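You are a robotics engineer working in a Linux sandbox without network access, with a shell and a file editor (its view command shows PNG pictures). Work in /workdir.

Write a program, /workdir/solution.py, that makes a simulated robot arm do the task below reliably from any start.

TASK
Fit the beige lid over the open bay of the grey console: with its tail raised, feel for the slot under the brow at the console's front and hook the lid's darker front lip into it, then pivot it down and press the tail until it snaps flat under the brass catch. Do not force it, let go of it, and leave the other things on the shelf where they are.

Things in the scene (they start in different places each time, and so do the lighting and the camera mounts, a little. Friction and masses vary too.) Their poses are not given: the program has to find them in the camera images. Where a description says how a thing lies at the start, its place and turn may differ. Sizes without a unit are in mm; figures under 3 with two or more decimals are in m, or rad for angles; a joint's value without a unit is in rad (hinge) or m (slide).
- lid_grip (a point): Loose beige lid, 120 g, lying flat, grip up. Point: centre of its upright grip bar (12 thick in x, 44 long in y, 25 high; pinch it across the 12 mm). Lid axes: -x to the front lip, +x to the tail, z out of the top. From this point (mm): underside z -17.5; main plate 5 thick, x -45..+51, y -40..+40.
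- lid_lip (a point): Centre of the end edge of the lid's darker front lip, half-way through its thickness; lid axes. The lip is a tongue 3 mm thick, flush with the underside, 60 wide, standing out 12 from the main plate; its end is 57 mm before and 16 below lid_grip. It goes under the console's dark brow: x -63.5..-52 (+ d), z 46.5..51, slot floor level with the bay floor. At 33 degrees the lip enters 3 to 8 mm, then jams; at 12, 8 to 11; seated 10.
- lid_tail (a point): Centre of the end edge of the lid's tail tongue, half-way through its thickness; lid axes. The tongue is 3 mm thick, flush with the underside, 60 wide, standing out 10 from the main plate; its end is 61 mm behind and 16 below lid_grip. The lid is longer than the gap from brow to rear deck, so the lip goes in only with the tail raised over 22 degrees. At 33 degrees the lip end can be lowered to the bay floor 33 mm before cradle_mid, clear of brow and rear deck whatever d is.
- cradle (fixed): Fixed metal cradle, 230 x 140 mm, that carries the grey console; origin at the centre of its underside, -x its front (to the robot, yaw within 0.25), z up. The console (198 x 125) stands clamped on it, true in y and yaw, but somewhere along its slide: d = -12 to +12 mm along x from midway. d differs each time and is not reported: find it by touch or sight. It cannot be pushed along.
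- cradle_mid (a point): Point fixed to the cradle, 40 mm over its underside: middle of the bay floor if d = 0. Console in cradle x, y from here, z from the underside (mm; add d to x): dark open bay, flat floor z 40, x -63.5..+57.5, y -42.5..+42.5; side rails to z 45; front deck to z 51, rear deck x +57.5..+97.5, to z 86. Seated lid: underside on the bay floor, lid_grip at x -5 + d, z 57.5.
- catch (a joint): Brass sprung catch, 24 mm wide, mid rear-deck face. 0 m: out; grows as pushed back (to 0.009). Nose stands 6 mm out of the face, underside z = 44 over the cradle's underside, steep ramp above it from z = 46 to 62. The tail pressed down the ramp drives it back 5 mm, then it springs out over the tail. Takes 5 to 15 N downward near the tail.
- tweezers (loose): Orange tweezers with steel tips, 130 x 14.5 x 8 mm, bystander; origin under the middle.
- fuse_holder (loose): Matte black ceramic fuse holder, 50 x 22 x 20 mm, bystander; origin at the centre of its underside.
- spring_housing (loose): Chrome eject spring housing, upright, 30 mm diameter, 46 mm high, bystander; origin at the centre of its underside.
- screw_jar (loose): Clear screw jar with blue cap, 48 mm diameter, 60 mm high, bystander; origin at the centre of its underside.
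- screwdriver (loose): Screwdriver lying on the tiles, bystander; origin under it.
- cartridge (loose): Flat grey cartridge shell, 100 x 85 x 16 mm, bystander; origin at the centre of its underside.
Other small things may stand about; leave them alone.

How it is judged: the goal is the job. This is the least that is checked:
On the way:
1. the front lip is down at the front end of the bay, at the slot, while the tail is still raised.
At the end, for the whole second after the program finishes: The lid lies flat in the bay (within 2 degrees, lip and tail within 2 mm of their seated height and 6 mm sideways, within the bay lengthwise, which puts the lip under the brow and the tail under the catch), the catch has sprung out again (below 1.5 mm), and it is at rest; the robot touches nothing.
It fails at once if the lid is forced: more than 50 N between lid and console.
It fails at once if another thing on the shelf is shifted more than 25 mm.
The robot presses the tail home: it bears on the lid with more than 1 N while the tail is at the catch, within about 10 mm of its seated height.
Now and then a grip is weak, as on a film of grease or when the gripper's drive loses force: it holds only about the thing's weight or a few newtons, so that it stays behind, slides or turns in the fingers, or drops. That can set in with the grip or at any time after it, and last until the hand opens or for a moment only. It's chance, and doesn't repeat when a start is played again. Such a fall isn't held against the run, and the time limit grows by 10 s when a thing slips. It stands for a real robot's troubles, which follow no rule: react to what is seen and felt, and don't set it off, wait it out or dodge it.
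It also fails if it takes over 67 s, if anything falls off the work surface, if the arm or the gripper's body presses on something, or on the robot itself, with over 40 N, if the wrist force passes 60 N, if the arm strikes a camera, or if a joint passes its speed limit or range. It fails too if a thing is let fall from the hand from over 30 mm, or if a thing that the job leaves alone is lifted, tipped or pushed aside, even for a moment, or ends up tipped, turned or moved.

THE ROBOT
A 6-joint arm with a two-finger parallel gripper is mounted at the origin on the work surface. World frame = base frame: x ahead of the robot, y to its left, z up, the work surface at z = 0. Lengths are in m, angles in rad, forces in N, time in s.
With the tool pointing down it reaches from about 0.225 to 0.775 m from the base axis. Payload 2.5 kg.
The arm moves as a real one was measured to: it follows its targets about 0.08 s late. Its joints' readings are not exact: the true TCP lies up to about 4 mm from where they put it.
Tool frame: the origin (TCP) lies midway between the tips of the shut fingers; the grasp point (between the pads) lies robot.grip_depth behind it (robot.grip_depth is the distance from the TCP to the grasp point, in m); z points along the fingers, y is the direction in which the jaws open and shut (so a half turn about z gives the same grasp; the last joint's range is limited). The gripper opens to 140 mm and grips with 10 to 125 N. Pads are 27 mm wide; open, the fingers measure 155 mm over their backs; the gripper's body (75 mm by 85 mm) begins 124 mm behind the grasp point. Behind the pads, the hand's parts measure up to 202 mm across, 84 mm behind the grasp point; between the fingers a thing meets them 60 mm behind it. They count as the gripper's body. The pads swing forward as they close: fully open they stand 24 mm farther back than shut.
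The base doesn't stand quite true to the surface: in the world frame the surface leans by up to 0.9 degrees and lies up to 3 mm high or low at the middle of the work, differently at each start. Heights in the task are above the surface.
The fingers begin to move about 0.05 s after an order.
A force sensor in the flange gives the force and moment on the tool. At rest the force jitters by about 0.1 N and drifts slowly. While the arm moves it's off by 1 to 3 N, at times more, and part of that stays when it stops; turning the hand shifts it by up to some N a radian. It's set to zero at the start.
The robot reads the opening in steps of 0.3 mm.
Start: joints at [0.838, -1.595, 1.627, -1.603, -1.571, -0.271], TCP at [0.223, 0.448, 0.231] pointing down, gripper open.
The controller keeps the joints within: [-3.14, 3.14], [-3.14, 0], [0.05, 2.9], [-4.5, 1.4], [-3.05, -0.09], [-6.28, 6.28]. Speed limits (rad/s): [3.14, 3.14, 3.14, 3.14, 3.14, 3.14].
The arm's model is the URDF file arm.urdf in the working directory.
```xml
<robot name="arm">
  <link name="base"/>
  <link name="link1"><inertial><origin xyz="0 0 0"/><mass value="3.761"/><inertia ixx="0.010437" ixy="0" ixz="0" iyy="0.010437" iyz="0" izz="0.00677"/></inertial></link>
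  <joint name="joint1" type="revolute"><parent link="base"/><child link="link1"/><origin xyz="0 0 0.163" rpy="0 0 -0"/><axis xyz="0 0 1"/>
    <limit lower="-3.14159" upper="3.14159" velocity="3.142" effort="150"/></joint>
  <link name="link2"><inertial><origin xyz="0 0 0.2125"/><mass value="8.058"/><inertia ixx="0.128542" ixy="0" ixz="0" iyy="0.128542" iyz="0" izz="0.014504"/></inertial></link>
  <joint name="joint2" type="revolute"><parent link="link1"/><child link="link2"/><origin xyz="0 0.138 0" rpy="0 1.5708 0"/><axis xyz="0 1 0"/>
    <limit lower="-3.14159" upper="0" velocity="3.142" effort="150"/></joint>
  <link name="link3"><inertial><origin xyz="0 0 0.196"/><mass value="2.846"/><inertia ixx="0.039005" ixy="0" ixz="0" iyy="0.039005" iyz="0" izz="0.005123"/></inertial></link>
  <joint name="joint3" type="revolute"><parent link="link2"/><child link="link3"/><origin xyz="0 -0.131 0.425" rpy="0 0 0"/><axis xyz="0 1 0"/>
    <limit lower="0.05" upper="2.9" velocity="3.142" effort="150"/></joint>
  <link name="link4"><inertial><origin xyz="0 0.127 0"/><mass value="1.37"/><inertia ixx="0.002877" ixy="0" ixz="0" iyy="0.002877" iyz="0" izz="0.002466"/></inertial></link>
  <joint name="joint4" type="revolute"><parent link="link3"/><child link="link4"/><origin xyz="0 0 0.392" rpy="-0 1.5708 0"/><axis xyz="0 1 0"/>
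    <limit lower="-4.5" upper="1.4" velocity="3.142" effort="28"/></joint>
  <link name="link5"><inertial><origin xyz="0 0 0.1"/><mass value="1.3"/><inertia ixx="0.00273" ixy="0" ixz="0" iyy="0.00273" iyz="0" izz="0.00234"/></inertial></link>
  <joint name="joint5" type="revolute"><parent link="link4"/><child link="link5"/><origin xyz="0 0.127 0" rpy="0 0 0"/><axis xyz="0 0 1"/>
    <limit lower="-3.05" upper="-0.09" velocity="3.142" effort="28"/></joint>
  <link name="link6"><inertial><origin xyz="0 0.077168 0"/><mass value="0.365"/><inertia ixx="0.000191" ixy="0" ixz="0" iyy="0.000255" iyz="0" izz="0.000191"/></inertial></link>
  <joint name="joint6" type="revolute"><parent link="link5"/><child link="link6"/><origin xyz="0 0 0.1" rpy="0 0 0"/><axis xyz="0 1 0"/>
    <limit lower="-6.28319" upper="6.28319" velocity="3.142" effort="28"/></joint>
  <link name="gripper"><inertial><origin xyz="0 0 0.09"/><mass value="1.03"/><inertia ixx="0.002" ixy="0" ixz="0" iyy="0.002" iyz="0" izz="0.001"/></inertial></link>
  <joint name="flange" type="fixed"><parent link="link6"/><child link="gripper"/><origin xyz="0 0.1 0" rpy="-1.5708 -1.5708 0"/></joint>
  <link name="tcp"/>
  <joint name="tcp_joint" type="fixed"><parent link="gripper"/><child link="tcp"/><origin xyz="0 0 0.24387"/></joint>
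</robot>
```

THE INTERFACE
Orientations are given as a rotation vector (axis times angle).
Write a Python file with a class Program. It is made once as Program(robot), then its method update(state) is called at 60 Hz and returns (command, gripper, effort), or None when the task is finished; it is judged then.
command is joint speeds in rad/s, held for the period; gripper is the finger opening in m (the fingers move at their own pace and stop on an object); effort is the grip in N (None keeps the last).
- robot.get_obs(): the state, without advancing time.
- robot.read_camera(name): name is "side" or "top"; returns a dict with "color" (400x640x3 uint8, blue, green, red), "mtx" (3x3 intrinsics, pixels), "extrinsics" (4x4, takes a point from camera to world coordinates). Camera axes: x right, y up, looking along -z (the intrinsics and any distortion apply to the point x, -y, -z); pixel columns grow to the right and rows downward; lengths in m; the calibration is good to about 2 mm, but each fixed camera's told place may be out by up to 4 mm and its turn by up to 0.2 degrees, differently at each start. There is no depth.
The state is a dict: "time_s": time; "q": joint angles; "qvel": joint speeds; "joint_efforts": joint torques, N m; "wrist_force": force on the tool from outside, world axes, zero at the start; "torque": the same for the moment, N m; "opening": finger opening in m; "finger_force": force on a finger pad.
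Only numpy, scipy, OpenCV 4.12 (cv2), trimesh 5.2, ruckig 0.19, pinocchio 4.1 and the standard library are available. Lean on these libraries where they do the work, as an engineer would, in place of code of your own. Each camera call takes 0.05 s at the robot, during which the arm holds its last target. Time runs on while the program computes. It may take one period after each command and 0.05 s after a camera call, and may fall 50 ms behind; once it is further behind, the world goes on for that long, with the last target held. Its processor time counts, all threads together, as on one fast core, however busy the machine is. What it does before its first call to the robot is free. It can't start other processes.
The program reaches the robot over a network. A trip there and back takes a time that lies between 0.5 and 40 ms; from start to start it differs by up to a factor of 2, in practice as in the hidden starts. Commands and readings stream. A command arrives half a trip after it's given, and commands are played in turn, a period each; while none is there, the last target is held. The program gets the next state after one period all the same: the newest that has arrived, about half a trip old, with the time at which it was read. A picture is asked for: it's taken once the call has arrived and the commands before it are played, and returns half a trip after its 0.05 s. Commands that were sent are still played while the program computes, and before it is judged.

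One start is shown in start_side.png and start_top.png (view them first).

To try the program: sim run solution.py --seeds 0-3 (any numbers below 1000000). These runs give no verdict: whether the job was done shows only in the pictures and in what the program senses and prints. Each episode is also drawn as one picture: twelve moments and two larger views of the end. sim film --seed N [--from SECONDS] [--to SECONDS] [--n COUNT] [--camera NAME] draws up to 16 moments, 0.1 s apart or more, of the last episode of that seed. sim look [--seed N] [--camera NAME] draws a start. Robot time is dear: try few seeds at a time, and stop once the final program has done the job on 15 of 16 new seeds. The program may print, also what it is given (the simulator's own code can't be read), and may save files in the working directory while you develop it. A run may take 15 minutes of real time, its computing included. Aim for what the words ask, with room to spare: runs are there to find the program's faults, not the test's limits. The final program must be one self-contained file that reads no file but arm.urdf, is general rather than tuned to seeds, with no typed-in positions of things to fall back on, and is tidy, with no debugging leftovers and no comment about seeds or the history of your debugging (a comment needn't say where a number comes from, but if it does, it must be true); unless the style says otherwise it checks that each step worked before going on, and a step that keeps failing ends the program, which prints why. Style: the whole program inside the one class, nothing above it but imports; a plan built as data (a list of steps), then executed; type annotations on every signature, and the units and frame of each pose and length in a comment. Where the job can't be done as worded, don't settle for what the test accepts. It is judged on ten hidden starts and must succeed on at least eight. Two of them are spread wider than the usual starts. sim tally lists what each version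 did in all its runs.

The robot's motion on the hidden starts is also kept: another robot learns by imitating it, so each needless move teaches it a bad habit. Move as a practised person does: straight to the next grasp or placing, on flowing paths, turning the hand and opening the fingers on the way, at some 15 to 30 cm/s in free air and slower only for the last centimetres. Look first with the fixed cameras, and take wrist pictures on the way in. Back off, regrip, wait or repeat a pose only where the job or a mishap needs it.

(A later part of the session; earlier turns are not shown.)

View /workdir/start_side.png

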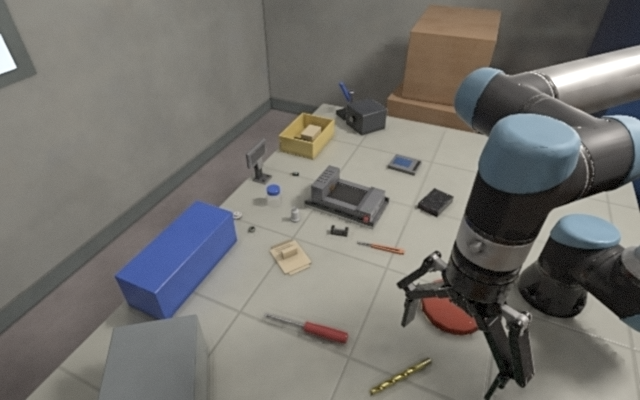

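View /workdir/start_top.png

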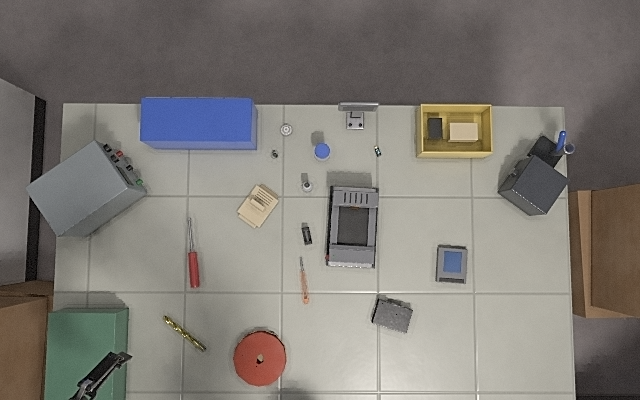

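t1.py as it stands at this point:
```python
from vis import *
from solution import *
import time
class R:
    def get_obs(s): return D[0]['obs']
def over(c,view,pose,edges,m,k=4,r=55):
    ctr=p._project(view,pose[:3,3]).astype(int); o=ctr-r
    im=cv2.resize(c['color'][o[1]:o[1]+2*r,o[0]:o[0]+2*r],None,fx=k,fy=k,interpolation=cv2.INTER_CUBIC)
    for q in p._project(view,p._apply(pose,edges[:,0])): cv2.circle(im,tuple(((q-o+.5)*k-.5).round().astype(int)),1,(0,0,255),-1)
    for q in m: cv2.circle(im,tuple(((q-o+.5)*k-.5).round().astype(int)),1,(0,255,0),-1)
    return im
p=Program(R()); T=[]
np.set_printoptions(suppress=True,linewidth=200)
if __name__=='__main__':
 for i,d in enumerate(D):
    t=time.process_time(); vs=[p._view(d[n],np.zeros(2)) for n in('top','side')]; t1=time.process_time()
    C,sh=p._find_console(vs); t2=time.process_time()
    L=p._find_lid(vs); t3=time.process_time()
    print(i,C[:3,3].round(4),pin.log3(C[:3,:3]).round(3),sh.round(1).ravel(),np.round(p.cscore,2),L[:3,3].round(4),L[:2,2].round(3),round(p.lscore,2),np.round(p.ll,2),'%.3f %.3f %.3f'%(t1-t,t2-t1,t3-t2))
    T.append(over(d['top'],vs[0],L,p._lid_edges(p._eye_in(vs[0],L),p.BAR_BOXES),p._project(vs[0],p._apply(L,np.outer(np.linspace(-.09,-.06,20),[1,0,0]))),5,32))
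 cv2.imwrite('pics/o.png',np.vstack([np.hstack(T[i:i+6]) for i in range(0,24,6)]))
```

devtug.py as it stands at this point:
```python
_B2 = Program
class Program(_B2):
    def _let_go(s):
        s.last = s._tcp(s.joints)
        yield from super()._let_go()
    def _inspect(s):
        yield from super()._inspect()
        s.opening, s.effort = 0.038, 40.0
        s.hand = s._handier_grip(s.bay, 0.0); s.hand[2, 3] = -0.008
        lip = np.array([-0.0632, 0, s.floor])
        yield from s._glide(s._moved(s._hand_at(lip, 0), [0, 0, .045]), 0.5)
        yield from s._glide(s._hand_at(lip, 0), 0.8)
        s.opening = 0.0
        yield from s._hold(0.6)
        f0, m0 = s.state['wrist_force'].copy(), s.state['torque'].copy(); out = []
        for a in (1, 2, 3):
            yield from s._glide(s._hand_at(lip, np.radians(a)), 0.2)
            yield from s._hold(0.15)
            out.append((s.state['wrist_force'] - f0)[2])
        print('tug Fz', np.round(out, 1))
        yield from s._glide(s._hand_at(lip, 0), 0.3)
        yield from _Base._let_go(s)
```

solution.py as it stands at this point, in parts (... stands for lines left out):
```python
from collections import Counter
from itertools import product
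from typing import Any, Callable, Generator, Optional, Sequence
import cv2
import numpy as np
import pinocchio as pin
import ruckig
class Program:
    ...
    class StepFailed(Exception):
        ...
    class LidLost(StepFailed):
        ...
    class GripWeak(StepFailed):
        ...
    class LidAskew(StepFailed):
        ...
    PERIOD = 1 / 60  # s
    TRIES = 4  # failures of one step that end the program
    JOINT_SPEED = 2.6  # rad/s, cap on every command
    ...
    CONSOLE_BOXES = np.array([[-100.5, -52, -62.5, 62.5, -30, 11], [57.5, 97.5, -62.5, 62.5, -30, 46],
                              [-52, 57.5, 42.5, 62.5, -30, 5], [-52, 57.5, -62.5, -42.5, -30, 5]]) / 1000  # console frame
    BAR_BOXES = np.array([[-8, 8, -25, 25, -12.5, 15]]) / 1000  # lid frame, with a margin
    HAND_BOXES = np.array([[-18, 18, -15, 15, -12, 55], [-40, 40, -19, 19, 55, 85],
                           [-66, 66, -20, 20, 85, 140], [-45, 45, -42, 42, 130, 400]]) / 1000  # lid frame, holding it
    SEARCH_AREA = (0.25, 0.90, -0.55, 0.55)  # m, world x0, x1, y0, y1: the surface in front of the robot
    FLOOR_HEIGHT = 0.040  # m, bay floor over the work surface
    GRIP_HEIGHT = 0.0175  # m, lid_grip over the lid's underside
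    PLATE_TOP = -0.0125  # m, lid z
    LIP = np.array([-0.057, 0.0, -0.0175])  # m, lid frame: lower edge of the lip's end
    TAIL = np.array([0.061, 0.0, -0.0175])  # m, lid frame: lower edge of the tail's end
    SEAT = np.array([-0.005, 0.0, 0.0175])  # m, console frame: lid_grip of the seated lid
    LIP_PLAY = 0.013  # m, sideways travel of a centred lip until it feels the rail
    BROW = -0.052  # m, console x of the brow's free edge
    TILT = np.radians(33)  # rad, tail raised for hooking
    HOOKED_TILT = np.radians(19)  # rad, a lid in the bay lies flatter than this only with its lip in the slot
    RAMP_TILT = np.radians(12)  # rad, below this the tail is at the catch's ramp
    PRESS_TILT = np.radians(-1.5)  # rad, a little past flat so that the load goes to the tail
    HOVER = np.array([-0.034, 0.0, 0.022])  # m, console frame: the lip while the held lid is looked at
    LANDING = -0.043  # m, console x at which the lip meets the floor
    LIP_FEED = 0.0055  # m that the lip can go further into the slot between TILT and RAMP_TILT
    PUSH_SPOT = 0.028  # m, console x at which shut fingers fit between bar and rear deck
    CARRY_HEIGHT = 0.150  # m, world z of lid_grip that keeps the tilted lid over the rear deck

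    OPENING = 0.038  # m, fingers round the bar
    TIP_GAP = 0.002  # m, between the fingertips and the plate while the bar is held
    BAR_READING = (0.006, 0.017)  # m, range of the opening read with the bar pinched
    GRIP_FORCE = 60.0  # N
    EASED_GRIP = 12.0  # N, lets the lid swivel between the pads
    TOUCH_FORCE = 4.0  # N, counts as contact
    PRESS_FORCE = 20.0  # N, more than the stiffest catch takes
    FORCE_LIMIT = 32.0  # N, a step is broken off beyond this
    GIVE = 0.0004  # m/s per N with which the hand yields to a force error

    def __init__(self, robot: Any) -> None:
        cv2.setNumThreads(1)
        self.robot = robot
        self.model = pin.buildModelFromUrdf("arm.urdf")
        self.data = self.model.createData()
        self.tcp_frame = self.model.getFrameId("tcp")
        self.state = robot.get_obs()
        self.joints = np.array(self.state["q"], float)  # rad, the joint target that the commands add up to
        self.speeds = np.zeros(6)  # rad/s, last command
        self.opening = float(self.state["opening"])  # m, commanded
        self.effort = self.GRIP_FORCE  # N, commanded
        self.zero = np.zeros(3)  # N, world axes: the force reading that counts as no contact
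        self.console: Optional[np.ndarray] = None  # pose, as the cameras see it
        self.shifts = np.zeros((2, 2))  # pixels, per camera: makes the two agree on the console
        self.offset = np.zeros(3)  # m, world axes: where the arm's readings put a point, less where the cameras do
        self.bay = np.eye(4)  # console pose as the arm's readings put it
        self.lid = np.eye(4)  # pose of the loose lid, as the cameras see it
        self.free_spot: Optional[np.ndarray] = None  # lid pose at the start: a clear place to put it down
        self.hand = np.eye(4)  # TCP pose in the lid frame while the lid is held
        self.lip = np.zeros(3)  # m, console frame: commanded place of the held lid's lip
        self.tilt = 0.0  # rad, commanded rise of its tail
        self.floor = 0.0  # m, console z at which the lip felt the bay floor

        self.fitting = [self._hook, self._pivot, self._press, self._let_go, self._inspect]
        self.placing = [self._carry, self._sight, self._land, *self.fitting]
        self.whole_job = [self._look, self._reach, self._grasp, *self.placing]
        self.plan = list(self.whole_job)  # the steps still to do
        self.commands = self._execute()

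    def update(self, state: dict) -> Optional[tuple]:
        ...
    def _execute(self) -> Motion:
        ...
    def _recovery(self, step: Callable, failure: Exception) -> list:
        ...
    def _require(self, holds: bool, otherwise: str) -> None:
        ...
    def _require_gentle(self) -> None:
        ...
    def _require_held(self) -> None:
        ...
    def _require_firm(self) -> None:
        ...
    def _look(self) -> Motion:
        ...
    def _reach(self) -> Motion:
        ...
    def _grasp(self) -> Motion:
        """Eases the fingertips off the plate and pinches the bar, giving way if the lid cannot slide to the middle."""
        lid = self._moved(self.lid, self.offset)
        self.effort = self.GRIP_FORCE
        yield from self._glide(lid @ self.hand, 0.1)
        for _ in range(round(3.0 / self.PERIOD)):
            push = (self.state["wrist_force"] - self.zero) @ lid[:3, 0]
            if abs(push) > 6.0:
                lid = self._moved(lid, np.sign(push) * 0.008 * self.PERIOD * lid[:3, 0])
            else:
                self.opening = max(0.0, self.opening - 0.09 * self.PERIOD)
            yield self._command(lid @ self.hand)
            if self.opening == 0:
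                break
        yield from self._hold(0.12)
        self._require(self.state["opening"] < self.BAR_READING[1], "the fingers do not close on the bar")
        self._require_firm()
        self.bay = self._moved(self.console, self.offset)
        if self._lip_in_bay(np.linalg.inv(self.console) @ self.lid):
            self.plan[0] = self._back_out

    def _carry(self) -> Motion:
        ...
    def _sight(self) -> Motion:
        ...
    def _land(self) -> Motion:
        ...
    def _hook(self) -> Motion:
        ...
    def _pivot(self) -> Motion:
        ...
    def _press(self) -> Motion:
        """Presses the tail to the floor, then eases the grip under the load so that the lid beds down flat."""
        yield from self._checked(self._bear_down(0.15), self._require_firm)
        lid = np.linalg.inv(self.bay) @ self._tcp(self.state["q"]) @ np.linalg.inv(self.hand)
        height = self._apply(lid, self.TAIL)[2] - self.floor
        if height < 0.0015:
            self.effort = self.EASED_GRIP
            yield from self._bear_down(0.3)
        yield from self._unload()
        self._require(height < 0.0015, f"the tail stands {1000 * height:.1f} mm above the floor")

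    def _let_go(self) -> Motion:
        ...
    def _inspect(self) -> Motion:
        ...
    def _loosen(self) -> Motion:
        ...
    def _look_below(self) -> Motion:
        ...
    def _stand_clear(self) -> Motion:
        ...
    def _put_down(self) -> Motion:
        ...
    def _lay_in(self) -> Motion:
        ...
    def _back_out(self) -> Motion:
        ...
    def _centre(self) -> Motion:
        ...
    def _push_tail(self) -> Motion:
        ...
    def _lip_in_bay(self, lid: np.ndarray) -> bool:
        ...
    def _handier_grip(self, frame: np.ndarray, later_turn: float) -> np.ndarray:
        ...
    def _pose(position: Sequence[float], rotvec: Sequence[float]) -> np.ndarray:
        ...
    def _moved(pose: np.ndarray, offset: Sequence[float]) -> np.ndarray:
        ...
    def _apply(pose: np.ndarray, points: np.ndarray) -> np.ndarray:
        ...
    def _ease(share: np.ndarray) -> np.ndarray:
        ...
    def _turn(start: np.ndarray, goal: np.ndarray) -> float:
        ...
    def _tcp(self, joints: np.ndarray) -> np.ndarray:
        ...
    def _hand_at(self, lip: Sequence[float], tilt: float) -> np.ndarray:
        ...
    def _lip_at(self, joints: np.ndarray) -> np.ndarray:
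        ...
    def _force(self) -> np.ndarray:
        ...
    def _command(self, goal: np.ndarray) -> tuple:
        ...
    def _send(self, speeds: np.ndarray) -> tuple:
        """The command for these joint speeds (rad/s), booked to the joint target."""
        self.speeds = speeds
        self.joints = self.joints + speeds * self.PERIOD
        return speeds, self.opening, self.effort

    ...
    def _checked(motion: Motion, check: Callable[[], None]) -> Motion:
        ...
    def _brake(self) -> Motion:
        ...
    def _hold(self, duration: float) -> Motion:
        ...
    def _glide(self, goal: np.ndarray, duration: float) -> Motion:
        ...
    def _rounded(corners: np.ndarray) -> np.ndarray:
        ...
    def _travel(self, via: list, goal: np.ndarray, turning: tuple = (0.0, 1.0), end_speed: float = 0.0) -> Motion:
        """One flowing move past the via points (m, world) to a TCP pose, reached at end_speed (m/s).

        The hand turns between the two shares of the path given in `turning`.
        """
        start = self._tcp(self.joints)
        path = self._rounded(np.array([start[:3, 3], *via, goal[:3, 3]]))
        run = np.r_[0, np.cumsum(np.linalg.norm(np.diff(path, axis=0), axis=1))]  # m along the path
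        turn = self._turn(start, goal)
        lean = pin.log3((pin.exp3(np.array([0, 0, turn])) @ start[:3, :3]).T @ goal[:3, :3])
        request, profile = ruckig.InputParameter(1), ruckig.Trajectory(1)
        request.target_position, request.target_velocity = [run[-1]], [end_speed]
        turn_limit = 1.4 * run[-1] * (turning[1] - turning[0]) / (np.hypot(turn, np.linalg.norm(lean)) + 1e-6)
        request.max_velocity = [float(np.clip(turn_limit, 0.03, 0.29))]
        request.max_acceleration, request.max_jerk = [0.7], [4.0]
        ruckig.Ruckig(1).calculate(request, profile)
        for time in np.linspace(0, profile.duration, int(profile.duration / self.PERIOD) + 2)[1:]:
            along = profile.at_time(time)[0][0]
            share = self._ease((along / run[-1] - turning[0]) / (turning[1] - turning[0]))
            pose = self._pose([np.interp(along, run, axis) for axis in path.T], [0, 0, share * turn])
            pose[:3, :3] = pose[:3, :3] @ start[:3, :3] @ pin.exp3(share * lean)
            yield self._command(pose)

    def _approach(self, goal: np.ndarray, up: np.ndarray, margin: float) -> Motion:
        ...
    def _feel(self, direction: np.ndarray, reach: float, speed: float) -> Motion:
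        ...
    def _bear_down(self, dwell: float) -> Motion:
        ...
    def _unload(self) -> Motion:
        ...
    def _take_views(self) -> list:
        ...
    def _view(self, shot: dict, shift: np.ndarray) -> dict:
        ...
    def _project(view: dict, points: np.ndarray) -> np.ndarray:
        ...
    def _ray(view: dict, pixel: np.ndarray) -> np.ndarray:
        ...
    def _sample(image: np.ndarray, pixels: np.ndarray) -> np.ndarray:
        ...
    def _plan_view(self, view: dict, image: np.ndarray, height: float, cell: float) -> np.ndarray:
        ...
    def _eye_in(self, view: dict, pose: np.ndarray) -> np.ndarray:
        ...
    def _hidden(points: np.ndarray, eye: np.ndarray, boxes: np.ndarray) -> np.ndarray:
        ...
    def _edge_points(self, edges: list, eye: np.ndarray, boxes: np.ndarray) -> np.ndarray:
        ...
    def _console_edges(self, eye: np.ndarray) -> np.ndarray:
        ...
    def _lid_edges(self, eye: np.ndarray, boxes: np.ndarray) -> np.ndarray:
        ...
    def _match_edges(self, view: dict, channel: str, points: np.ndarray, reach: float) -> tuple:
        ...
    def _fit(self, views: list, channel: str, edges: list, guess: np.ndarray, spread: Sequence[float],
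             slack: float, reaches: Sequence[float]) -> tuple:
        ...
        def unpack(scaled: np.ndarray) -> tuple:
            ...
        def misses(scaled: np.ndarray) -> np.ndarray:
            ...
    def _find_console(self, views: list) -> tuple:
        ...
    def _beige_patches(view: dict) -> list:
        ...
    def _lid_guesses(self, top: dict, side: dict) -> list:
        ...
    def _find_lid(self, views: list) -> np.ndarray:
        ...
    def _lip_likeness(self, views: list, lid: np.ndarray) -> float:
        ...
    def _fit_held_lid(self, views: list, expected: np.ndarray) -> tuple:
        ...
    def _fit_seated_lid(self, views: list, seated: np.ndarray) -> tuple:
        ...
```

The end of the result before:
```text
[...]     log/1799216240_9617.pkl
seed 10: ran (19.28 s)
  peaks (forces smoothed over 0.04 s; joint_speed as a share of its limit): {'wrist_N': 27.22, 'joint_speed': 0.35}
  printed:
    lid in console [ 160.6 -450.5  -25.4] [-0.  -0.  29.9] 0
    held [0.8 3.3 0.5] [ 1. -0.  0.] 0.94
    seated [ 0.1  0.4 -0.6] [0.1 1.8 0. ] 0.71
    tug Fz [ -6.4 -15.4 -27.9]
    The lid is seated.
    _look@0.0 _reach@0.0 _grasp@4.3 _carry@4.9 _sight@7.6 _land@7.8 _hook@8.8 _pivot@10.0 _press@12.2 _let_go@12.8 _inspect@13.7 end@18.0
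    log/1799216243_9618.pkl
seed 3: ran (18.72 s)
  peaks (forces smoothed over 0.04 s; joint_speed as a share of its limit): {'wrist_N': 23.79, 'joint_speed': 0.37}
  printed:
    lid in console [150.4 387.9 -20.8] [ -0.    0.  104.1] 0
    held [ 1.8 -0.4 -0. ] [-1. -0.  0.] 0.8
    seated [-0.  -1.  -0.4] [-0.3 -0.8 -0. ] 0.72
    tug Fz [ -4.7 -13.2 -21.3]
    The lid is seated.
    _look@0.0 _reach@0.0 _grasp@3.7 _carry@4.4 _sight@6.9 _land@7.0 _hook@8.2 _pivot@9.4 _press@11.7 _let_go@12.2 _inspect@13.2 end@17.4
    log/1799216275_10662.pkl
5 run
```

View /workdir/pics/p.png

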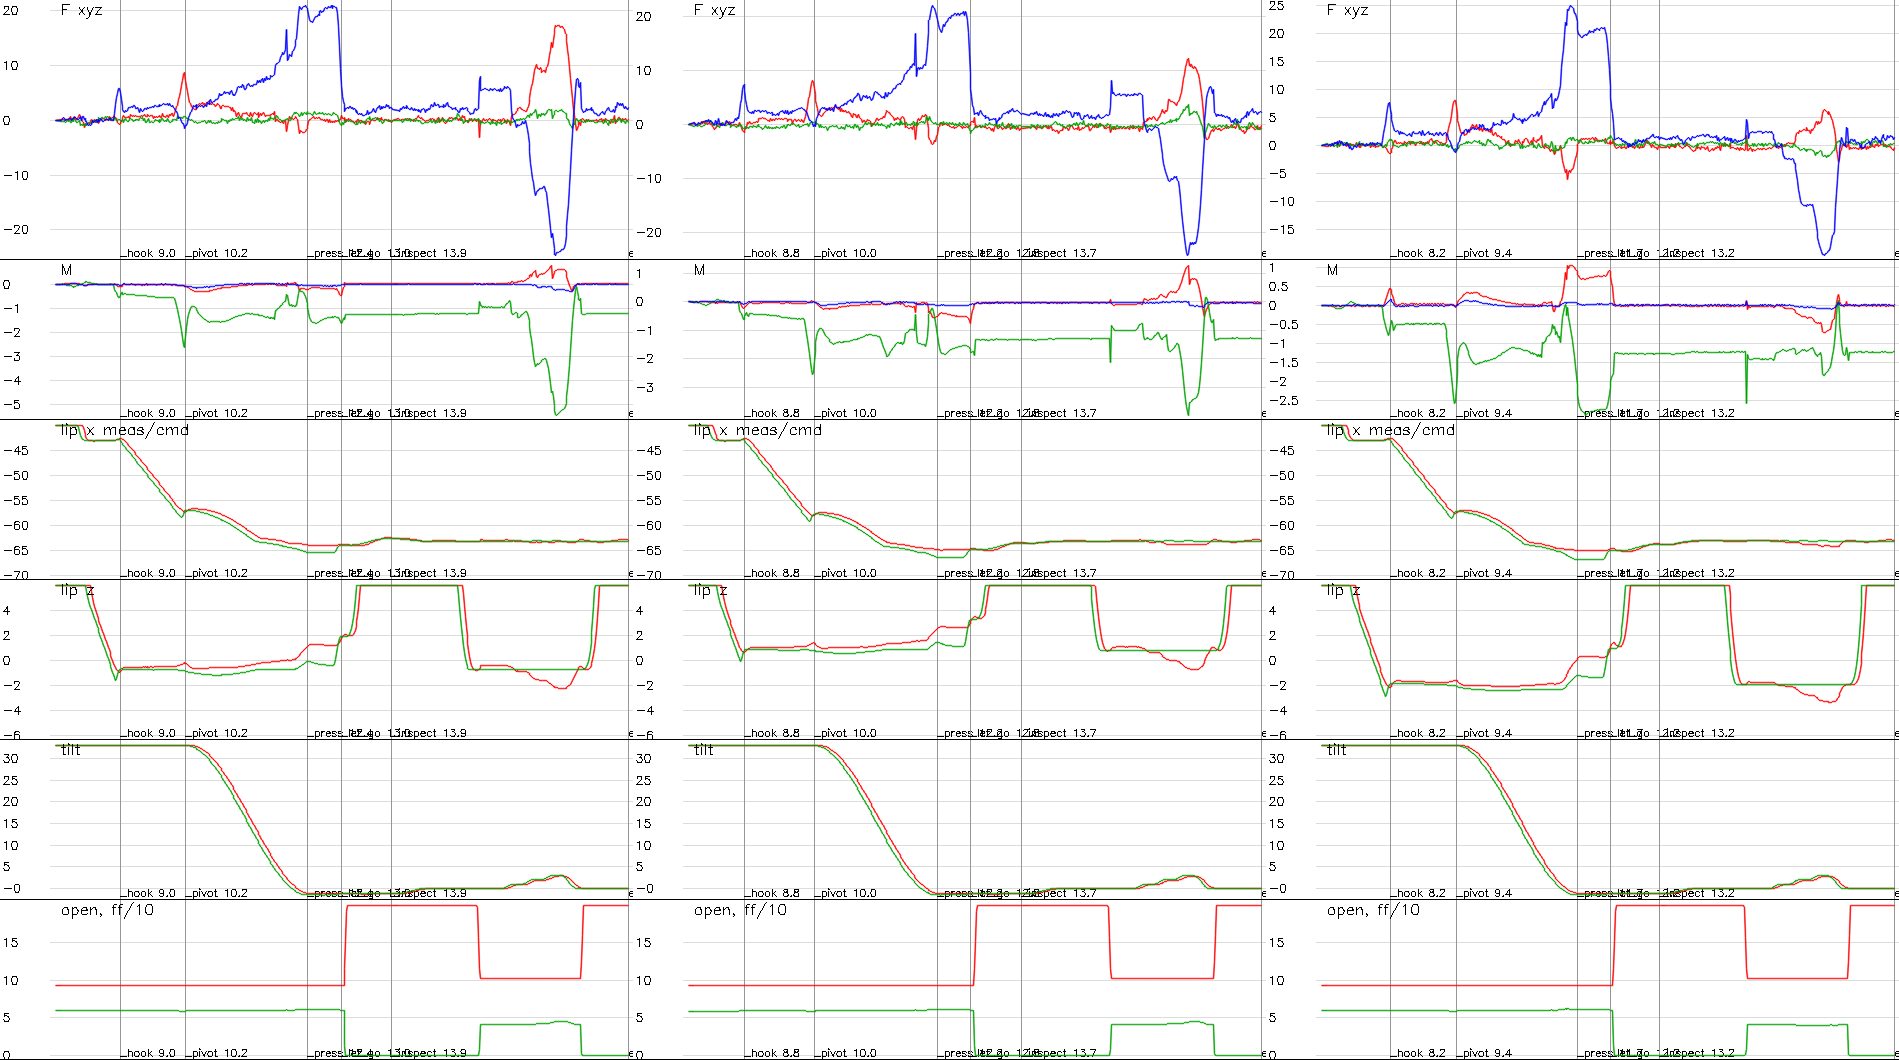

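```bash
cd /workdir; python3 - <<'E'
s=open('solution.py').read()
def rep(a,b):
    global s
    assert a in s,a
    s=s.replace(a,b)
rep("        self.effort = self.GRIP_FORCE  # N, commanded\n","")
rep("        self.effort = self.GRIP_FORCE\n","")
rep("self.opening, self.effort","self.opening, self.GRIP_FORCE")
rep("self.effort = self.EASED_GRIP",'self.opening = self.state["opening"] + self.EASING')
rep("    EASED_GRIP = 12.0  # N, lets the lid swivel between the pads\n","    EASING = 0.002  # m of extra opening that lets the lid swivel between the pads\n")
rep("turn_limit = 1.4 *","turn_limit = 1.2 *")
open('solution.py','w').write(s)
E
sed -i 's/s.opening, s.effort = 0.038, 40.0/s.opening = 0.038/; s/for a in (1, 2, 3)/for a in (1, 2)/' devtug.py
cat > devfault.py <<'E'
_B3 = Program
class Program(_B3):
    t0 = None; done = False
    def update(s, st):
        out = super().update(st)
        if out is None: return out
        if s.step == STEP and s.t0 is None: s.t0 = st['time_s'] + DELAY
        if s.t0 is not None and not s.done and st['time_s'] >= s.t0:
            if st['time_s'] > s.t0 + DUR or out[1] > 0.02: s.done = True
            elif GAP: return out[0], GAP, out[2]
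        return out
    def _sight(s):
        yield from super()._sight()
        if YERR and not s.done:
            s.bay = s._moved(s.bay, YERR * s.bay[:3, 1])
E
cat > fault.sh <<'E'
# name seed step delay dur gap yerr
(echo "STEP,DELAY,DUR,GAP,YERR='$3',$4,$5,$6,$7"; cat solution.py devtail.py devtug.py devfault.py) > f_$1.py; sim run f_$1.py --seeds $2 > f_$1.txt 2>&1
E
bash fault.sh a 11 _carry 1.3 0.3 0.016 0 & bash fault.sh b 12 _land 0.1 0.3 0.016 0 & bash fault.sh c 13 _hook 0.4 9 0.0118 0 & bash fault.sh d 14 _land 0.1 0.3 0 0.0045 & wait; tail -n 30 f_?.txt
```

```text
==> f_a.txt <==
seed 11: stopped at 11.70 s: the force at the wrist passed 60 N (11.7 s, 0.11 s of it while the program computed)
  peaks (forces smoothed over 0.04 s; joint_speed as a share of its limit): {'wrist_N': 66.45, 'joint_speed': 0.62}
  printed:
    lid in console [-78.8 173.7 -23.4] [ -0.    0.  -16.2] 0
    6.0 s: step 'carry' failed: the bar is not between the fingers
    6.1 s: step 'look_below' failed: the lid has moved
    lid in console [ 9.7 -7.6 24.1] [   0.3  -10.4 -178.8] 0
    11.7 s: step 'reach' failed: the hand meets too much resistance
seed 11 drawn, picture: /workdir/pics/film_39_11.png
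1 run

==> f_b.txt <==
seed 12: ran (28.07 s, 0.11 s of it while the program computed)
  peaks (forces smoothed over 0.04 s; joint_speed as a share of its limit): {'wrist_N': 26.05, 'joint_speed': 0.73}
  printed:
    lid in console [ -18.3 -469.   -19.7] [  0.   -0.  128.1] 0
    5.2 s: step 'carry' failed: the fingers have lost their force
    held [1.9 4.8 0.6] [-1.2 -0.  -0. ] 0.74
    9.6 s: step 'land' failed: the fingers have lost their force
    9.9 s: step 'lay_in' failed: the bar is not between the fingers
    lid in console [ 5.9  3.2 39.7] [ -0.6 -24.2  -0.4] 0
    held [ 3.1 -0.2  2. ] [-0.7 -0.   0. ] 0.69
    seated [-0.   0.3  0.4] [ 0.3 -0.1 -0. ] 0.81
    tug Fz [ -6.3 -17.7]
    The lid is seated.
    _look@0.0 _reach@0.0 _grasp@4.5 _carry@5.1 _brake@5.2 _loosen@5.3 _grasp@5.6 _carry@6.3 _sight@9.3 _land@9.4 _brake@9.6 _lay_in@9.6 _brake@9.9 _stand_clear@10.0 _look@12.3 _reach@12.3 _grasp@15.1 _back_out@15.7 _sight@16.8 _land@16.9 _hook@17.8 _pivot@19.1 _press@21.3 _let_go@21.9 _inspect@22.8 end@26.8
    log/1799216385_13873.pkl
seed 12 drawn, picture: /workdir/pics/film_37_12.png
1 run

==> f_c.txt <==
seed 13: stopped at 14.72 s: the force at the wrist passed 60 N (14.72 s, 0.12 s of it while the program computed)
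  peaks (forces smoothed over 0.04 s; joint_speed as a share of its limit): {'wrist_N': 63.54, 'joint_speed': 0.55}
  printed:
    lid in console [  74.6 -406.5  -25.2] [-0.  -0.  65.1] 0
    held [ 3.7  7.2 -1.3] [1.8 0.  0. ] 0.85
    9.5 s: step 'hook' failed: the fingers have lost their force
    lid in console [11.1  0.1 19.6] [  3.   -1.2 179.8] 0
    14.7 s: step 'reach' failed: the hand meets too much resistance
seed 13 drawn, picture: /workdir/pics/film_38_13.png
1 run

==> f_d.txt <==
seed 14: ran (27.65 s)
  peaks (forces smoothed over 0.04 s; joint_speed as a share of its limit): {'wrist_N': 22.96, 'joint_speed': 0.55}
  printed:
    lid in console [ -82.1 -372.4  -21.4] [ 0.  -0.  51.5] 0
    held [1.6 2.5 1.1] [ 1. -0.  0.] 0.81
    12.2 s: step 'press' failed: the tail stands 2.0 mm above the floor
    held [1.8 3.3 1.3] [ 2.2 -0.   0. ] 0.8
    seated [-0.  -0.5  0.6] [ 0.2  0.  -0. ] 0.78
    tug Fz [-4.6 -3.3]
    The lid is seated.
    _look@0.0 _reach@0.0 _grasp@4.2 _carry@4.8 _sight@7.2 _land@7.3 _hook@8.4 _pivot@9.7 _press@11.9 _brake@12.2 _back_out@12.2 _sight@14.6 _land@14.8 _centre@15.8 _hook@17.5 _pivot@18.6 _press@20.8 _let_go@21.5 _inspect@22.4 end@26.4
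    log/1799216388_13881.pkl
seed 14 drawn, picture: /workdir/pics/film_40_14.png
1 run
```

```bash
cd /workdir; python3 - <<'E'
import cv2,numpy as np
ims=[cv2.imread(f'pics/film_{k}.png') for k in('39_11','38_13')]
cv2.imwrite('pics/o.png',np.hstack([cv2.resize(i,None,fx=.82,fy=.82,interpolation=cv2.INTER_AREA) for i in ims]))
E
python3 plot.py _land log/1799216388_13881.pkl; sim film --seed 11 --from 8.4 --to 8.9 --n 1 --camera top;  sim film --seed 13 --from 12 --to 12.5 --n 1 --camera top
```

View /workdir/pics/o.png

View /workdir/pics/p.png

```text
picture: /workdir/pics/part_0_11.png
picture: /workdir/pics/part_1_13.png
```

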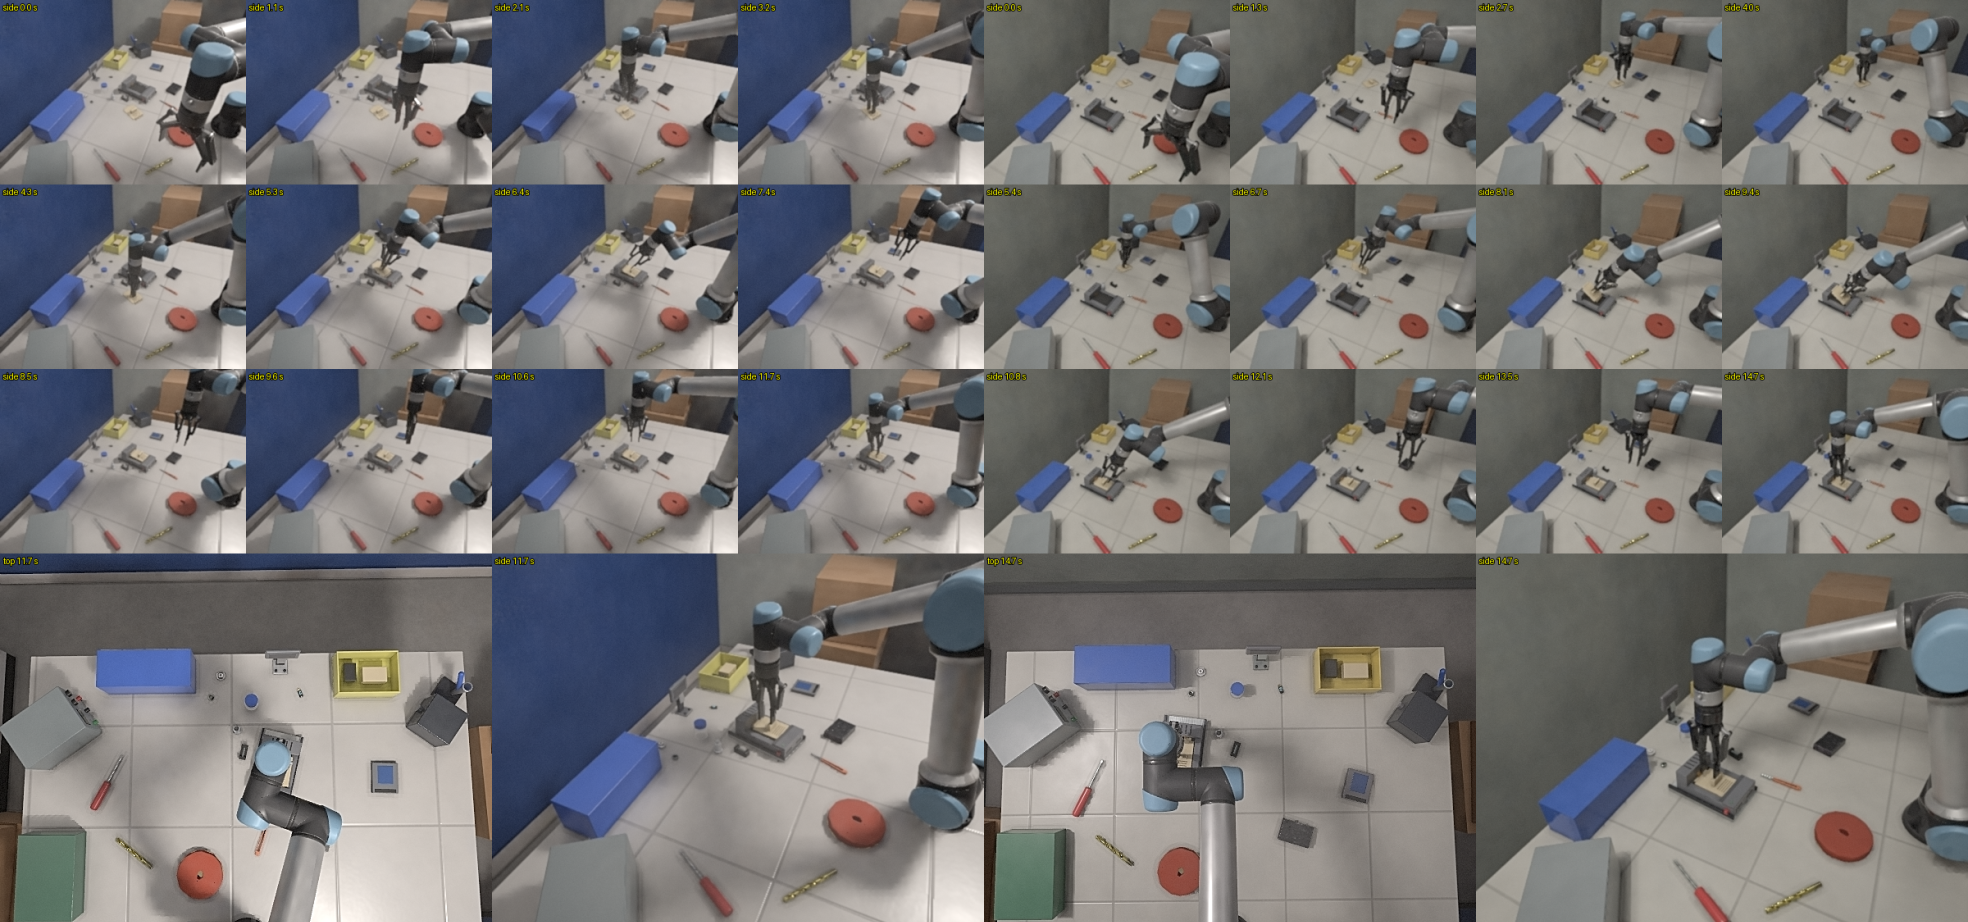

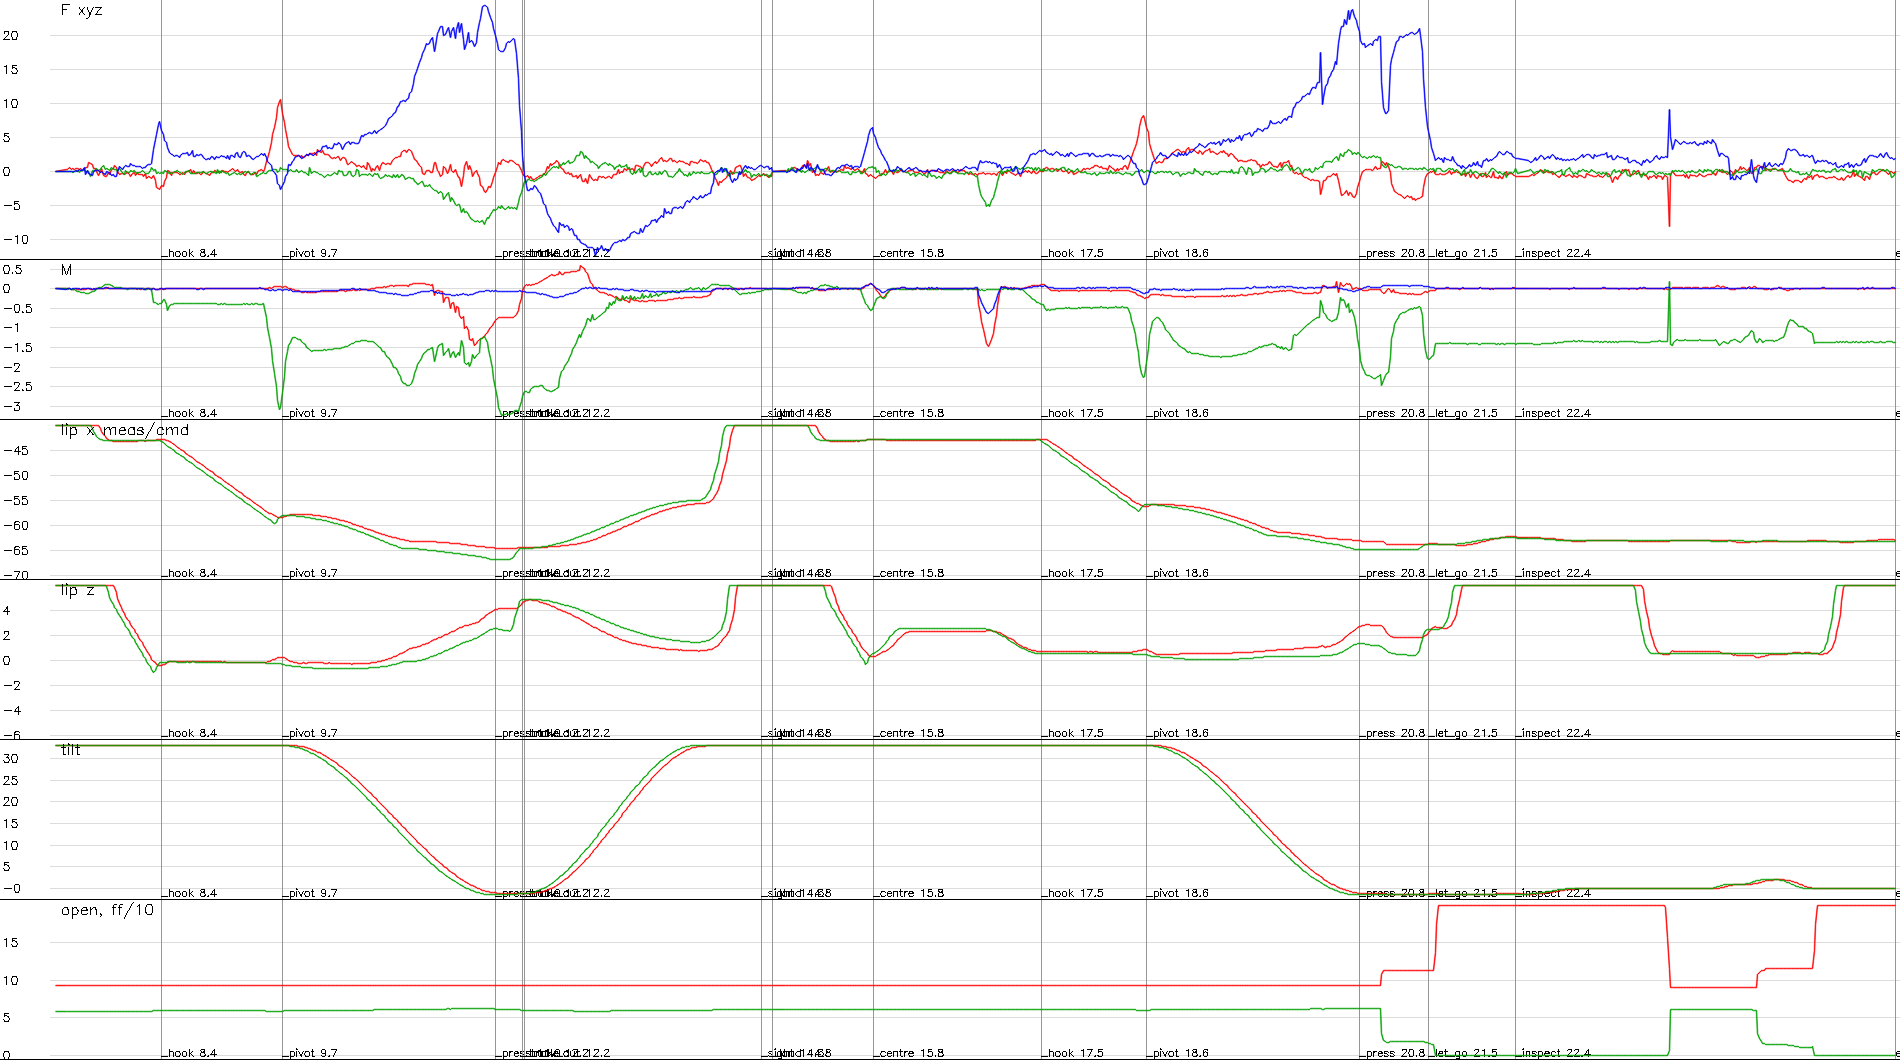

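```bash
cd /workdir; mkdir -p drops; cat > devstop.py <<'E'
_B4 = Program
class Program(_B4):
    def _stand_clear(s):
        held = s._tcp(s.joints) @ np.linalg.inv(s.hand)
        yield from super()._stand_clear()
        pickle.dump(dict(top=s.robot.read_camera('top'), side=s.robot.read_camera('side'), console=s.console, shifts=s.shifts, held=held), open('drops/%s.pkl' % NAME, 'wb'))
        s.plan = []
E
cat > drop.sh <<'E'
(echo "NAME,STEP,DELAY,DUR,GAP,YERR='$1','$3',$4,$5,$6,$7"; cat solution.py devtail.py devfault.py devstop.py) > f_$1.py; sim run f_$1.py --seeds $2 > f_$1.txt 2>&1
E
bash drop.sh a 11 _carry 1.3 0.3 0.016 0 & bash drop.sh b 13 _hook 0.4 9 0.0118 0 & bash drop.sh c 15 _carry 1.1 0.3 0.016 0 & bash drop.sh d 16 _carry 1.6 0.3 0.016 0 & wait
bash drop.sh e 17 _pivot 0.9 0.3 0.02 0 & bash drop.sh f 18 _carry 1.9 0.3 0.016 0 & bash drop.sh g 19 _carry 0.75 0.3 0.016 0 & bash drop.sh h 20 _carry 1.45 0.3 0.016 0 & wait; grep -h -e seed.*: -e failed f_[a-h].txt; ls drops
cat > t6.py <<'E'
from t1 import *
import glob
T=[]
for f in sorted(glob.glob('drops/*')):
    d=pickle.load(open(f,'rb')); vs=[p._view(d[n],k) for n,k in zip(('top','side'),d['shifts'])]; p.console=d['console']; p.heading=d['held'][:3,0]
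    t=time.process_time()
    try: L=p._find_lid(vs)
    except Exception as e: print(f,repr(e)); L=d['held']
    r=np.linalg.inv(p.console)@L; print(f,(r[:3,3]*1e3).round(1),np.degrees(pin.log3(r[:3,:3])).round(1),'lip',(p._apply(r,p.LIP)*1e3).round(1),'%.2f'%(time.process_time()-t))
    bar=np.array([[x,y,.0125] for x in(-.006,.006) for y in np.linspace(-.022,.022,6)]+[[x,0,-.015] for x in np.linspace(-.075,-.06,6)])
    T.append(np.vstack([over(d[n],v,L,p._lid_edges(p._eye_in(v,L),p.BAR_BOXES),p._project(v,p._apply(L,bar)),6,38) for n,v in zip(('top','side'),vs)]))
while len(T)%4: T.append(T[0]*0)
cv2.imwrite('pics/o.png',np.vstack([np.hstack(T[i:i+4]) for i in range(0,len(T),4)]))
E
python3 t6.py
```

View /workdir/pics/o.png

```text
seed 11: ran (9.59 s)
    6.0 s: step 'carry' failed: the bar is not between the fingers
    6.1 s: step 'look_below' failed: the lid has moved
seed 11 drawn, picture: /workdir/pics/film_43_11.png
seed 13: ran (13.93 s)
    9.5 s: step 'hook' failed: the fingers have lost their force
seed 13 drawn, picture: /workdir/pics/film_41_13.png
seed 15: ran (9.32 s)
    5.6 s: step 'carry' failed: the bar is not between the fingers
    5.9 s: step 'look_below' failed: the lid has moved
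seed 15 drawn, picture: /workdir/pics/film_42_15.png
seed 16: ran (9.97 s)
    6.0 s: step 'carry' failed: the bar is not between the fingers
    6.3 s: step 'look_below' failed: the lid has moved
seed 16 drawn, picture: /workdir/pics/film_44_16.png
seed 17: ran (14.73 s)
    10.3 s: step 'pivot' failed: the fingers have lost their force
seed 17 drawn, picture: /workdir/pics/film_45_17.png
seed 18: ran (11.17 s)
    7.4 s: step 'carry' failed: the bar is not between the fingers
    7.6 s: step 'look_below' failed: the lid has moved
seed 18 drawn, picture: /workdir/pics/film_46_18.png
seed 19: ran (8.53 s)
    4.8 s: step 'carry' failed: the bar is not between the fingers
    5.1 s: step 'look_below' failed: the lid has moved
seed 19 drawn, picture: /workdir/pics/film_47_19.png
seed 20: ran (10.78 s)
    7.1 s: step 'carry' failed: the bar is not between the fingers
    7.6 s: step 'look_below' failed: the lid has moved
seed 20 drawn, picture: /workdir/pics/film_48_20.png
a.pkl
b.pkl
c.pkl
d.pkl
e.pkl
f.pkl
g.pkl
h.pkl
drops/a.pkl [ 9.3 -7.9 23.8] [   1.4  -10.5 -178.6] lip [66.6 -8.8  7.2] 0.65
drops/b.pkl [11.2 -0.2 19.3] [  3.4  -0.8 179.9] lip [67.5 -0.1 -0.3] 0.64
drops/c.pkl [-20.  275.5 -19.5] [  0.    0.  135.6] lip [ 20.7 235.7 -37. ] 0.02
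drops/d.pkl [-31.2 279.6 -23.6] [  0.  -0. 102.] lip [-19.4 223.9 -41.1] 0.02
drops/e.pkl [ 9.4  3.1 25.4] [  -4.6  -16.4 -179.2] lip [65.4 -0.3  5.3] 0.17
drops/f.pkl [  30.6 -145.6  -22.8] [-0.   0.  -5.8] lip [ -26.1 -139.8  -40.3] 0.04
drops/g.pkl [-145.9  383.6  -21.3] [-0.   0.  13.9] lip [-201.2  369.9  -38.8] 0.04
drops/h.pkl [  64.  -188.6   -8.3] [  3.9 -10.1  47.3] lip [  28.4 -227.7  -35.9] 0.44
```

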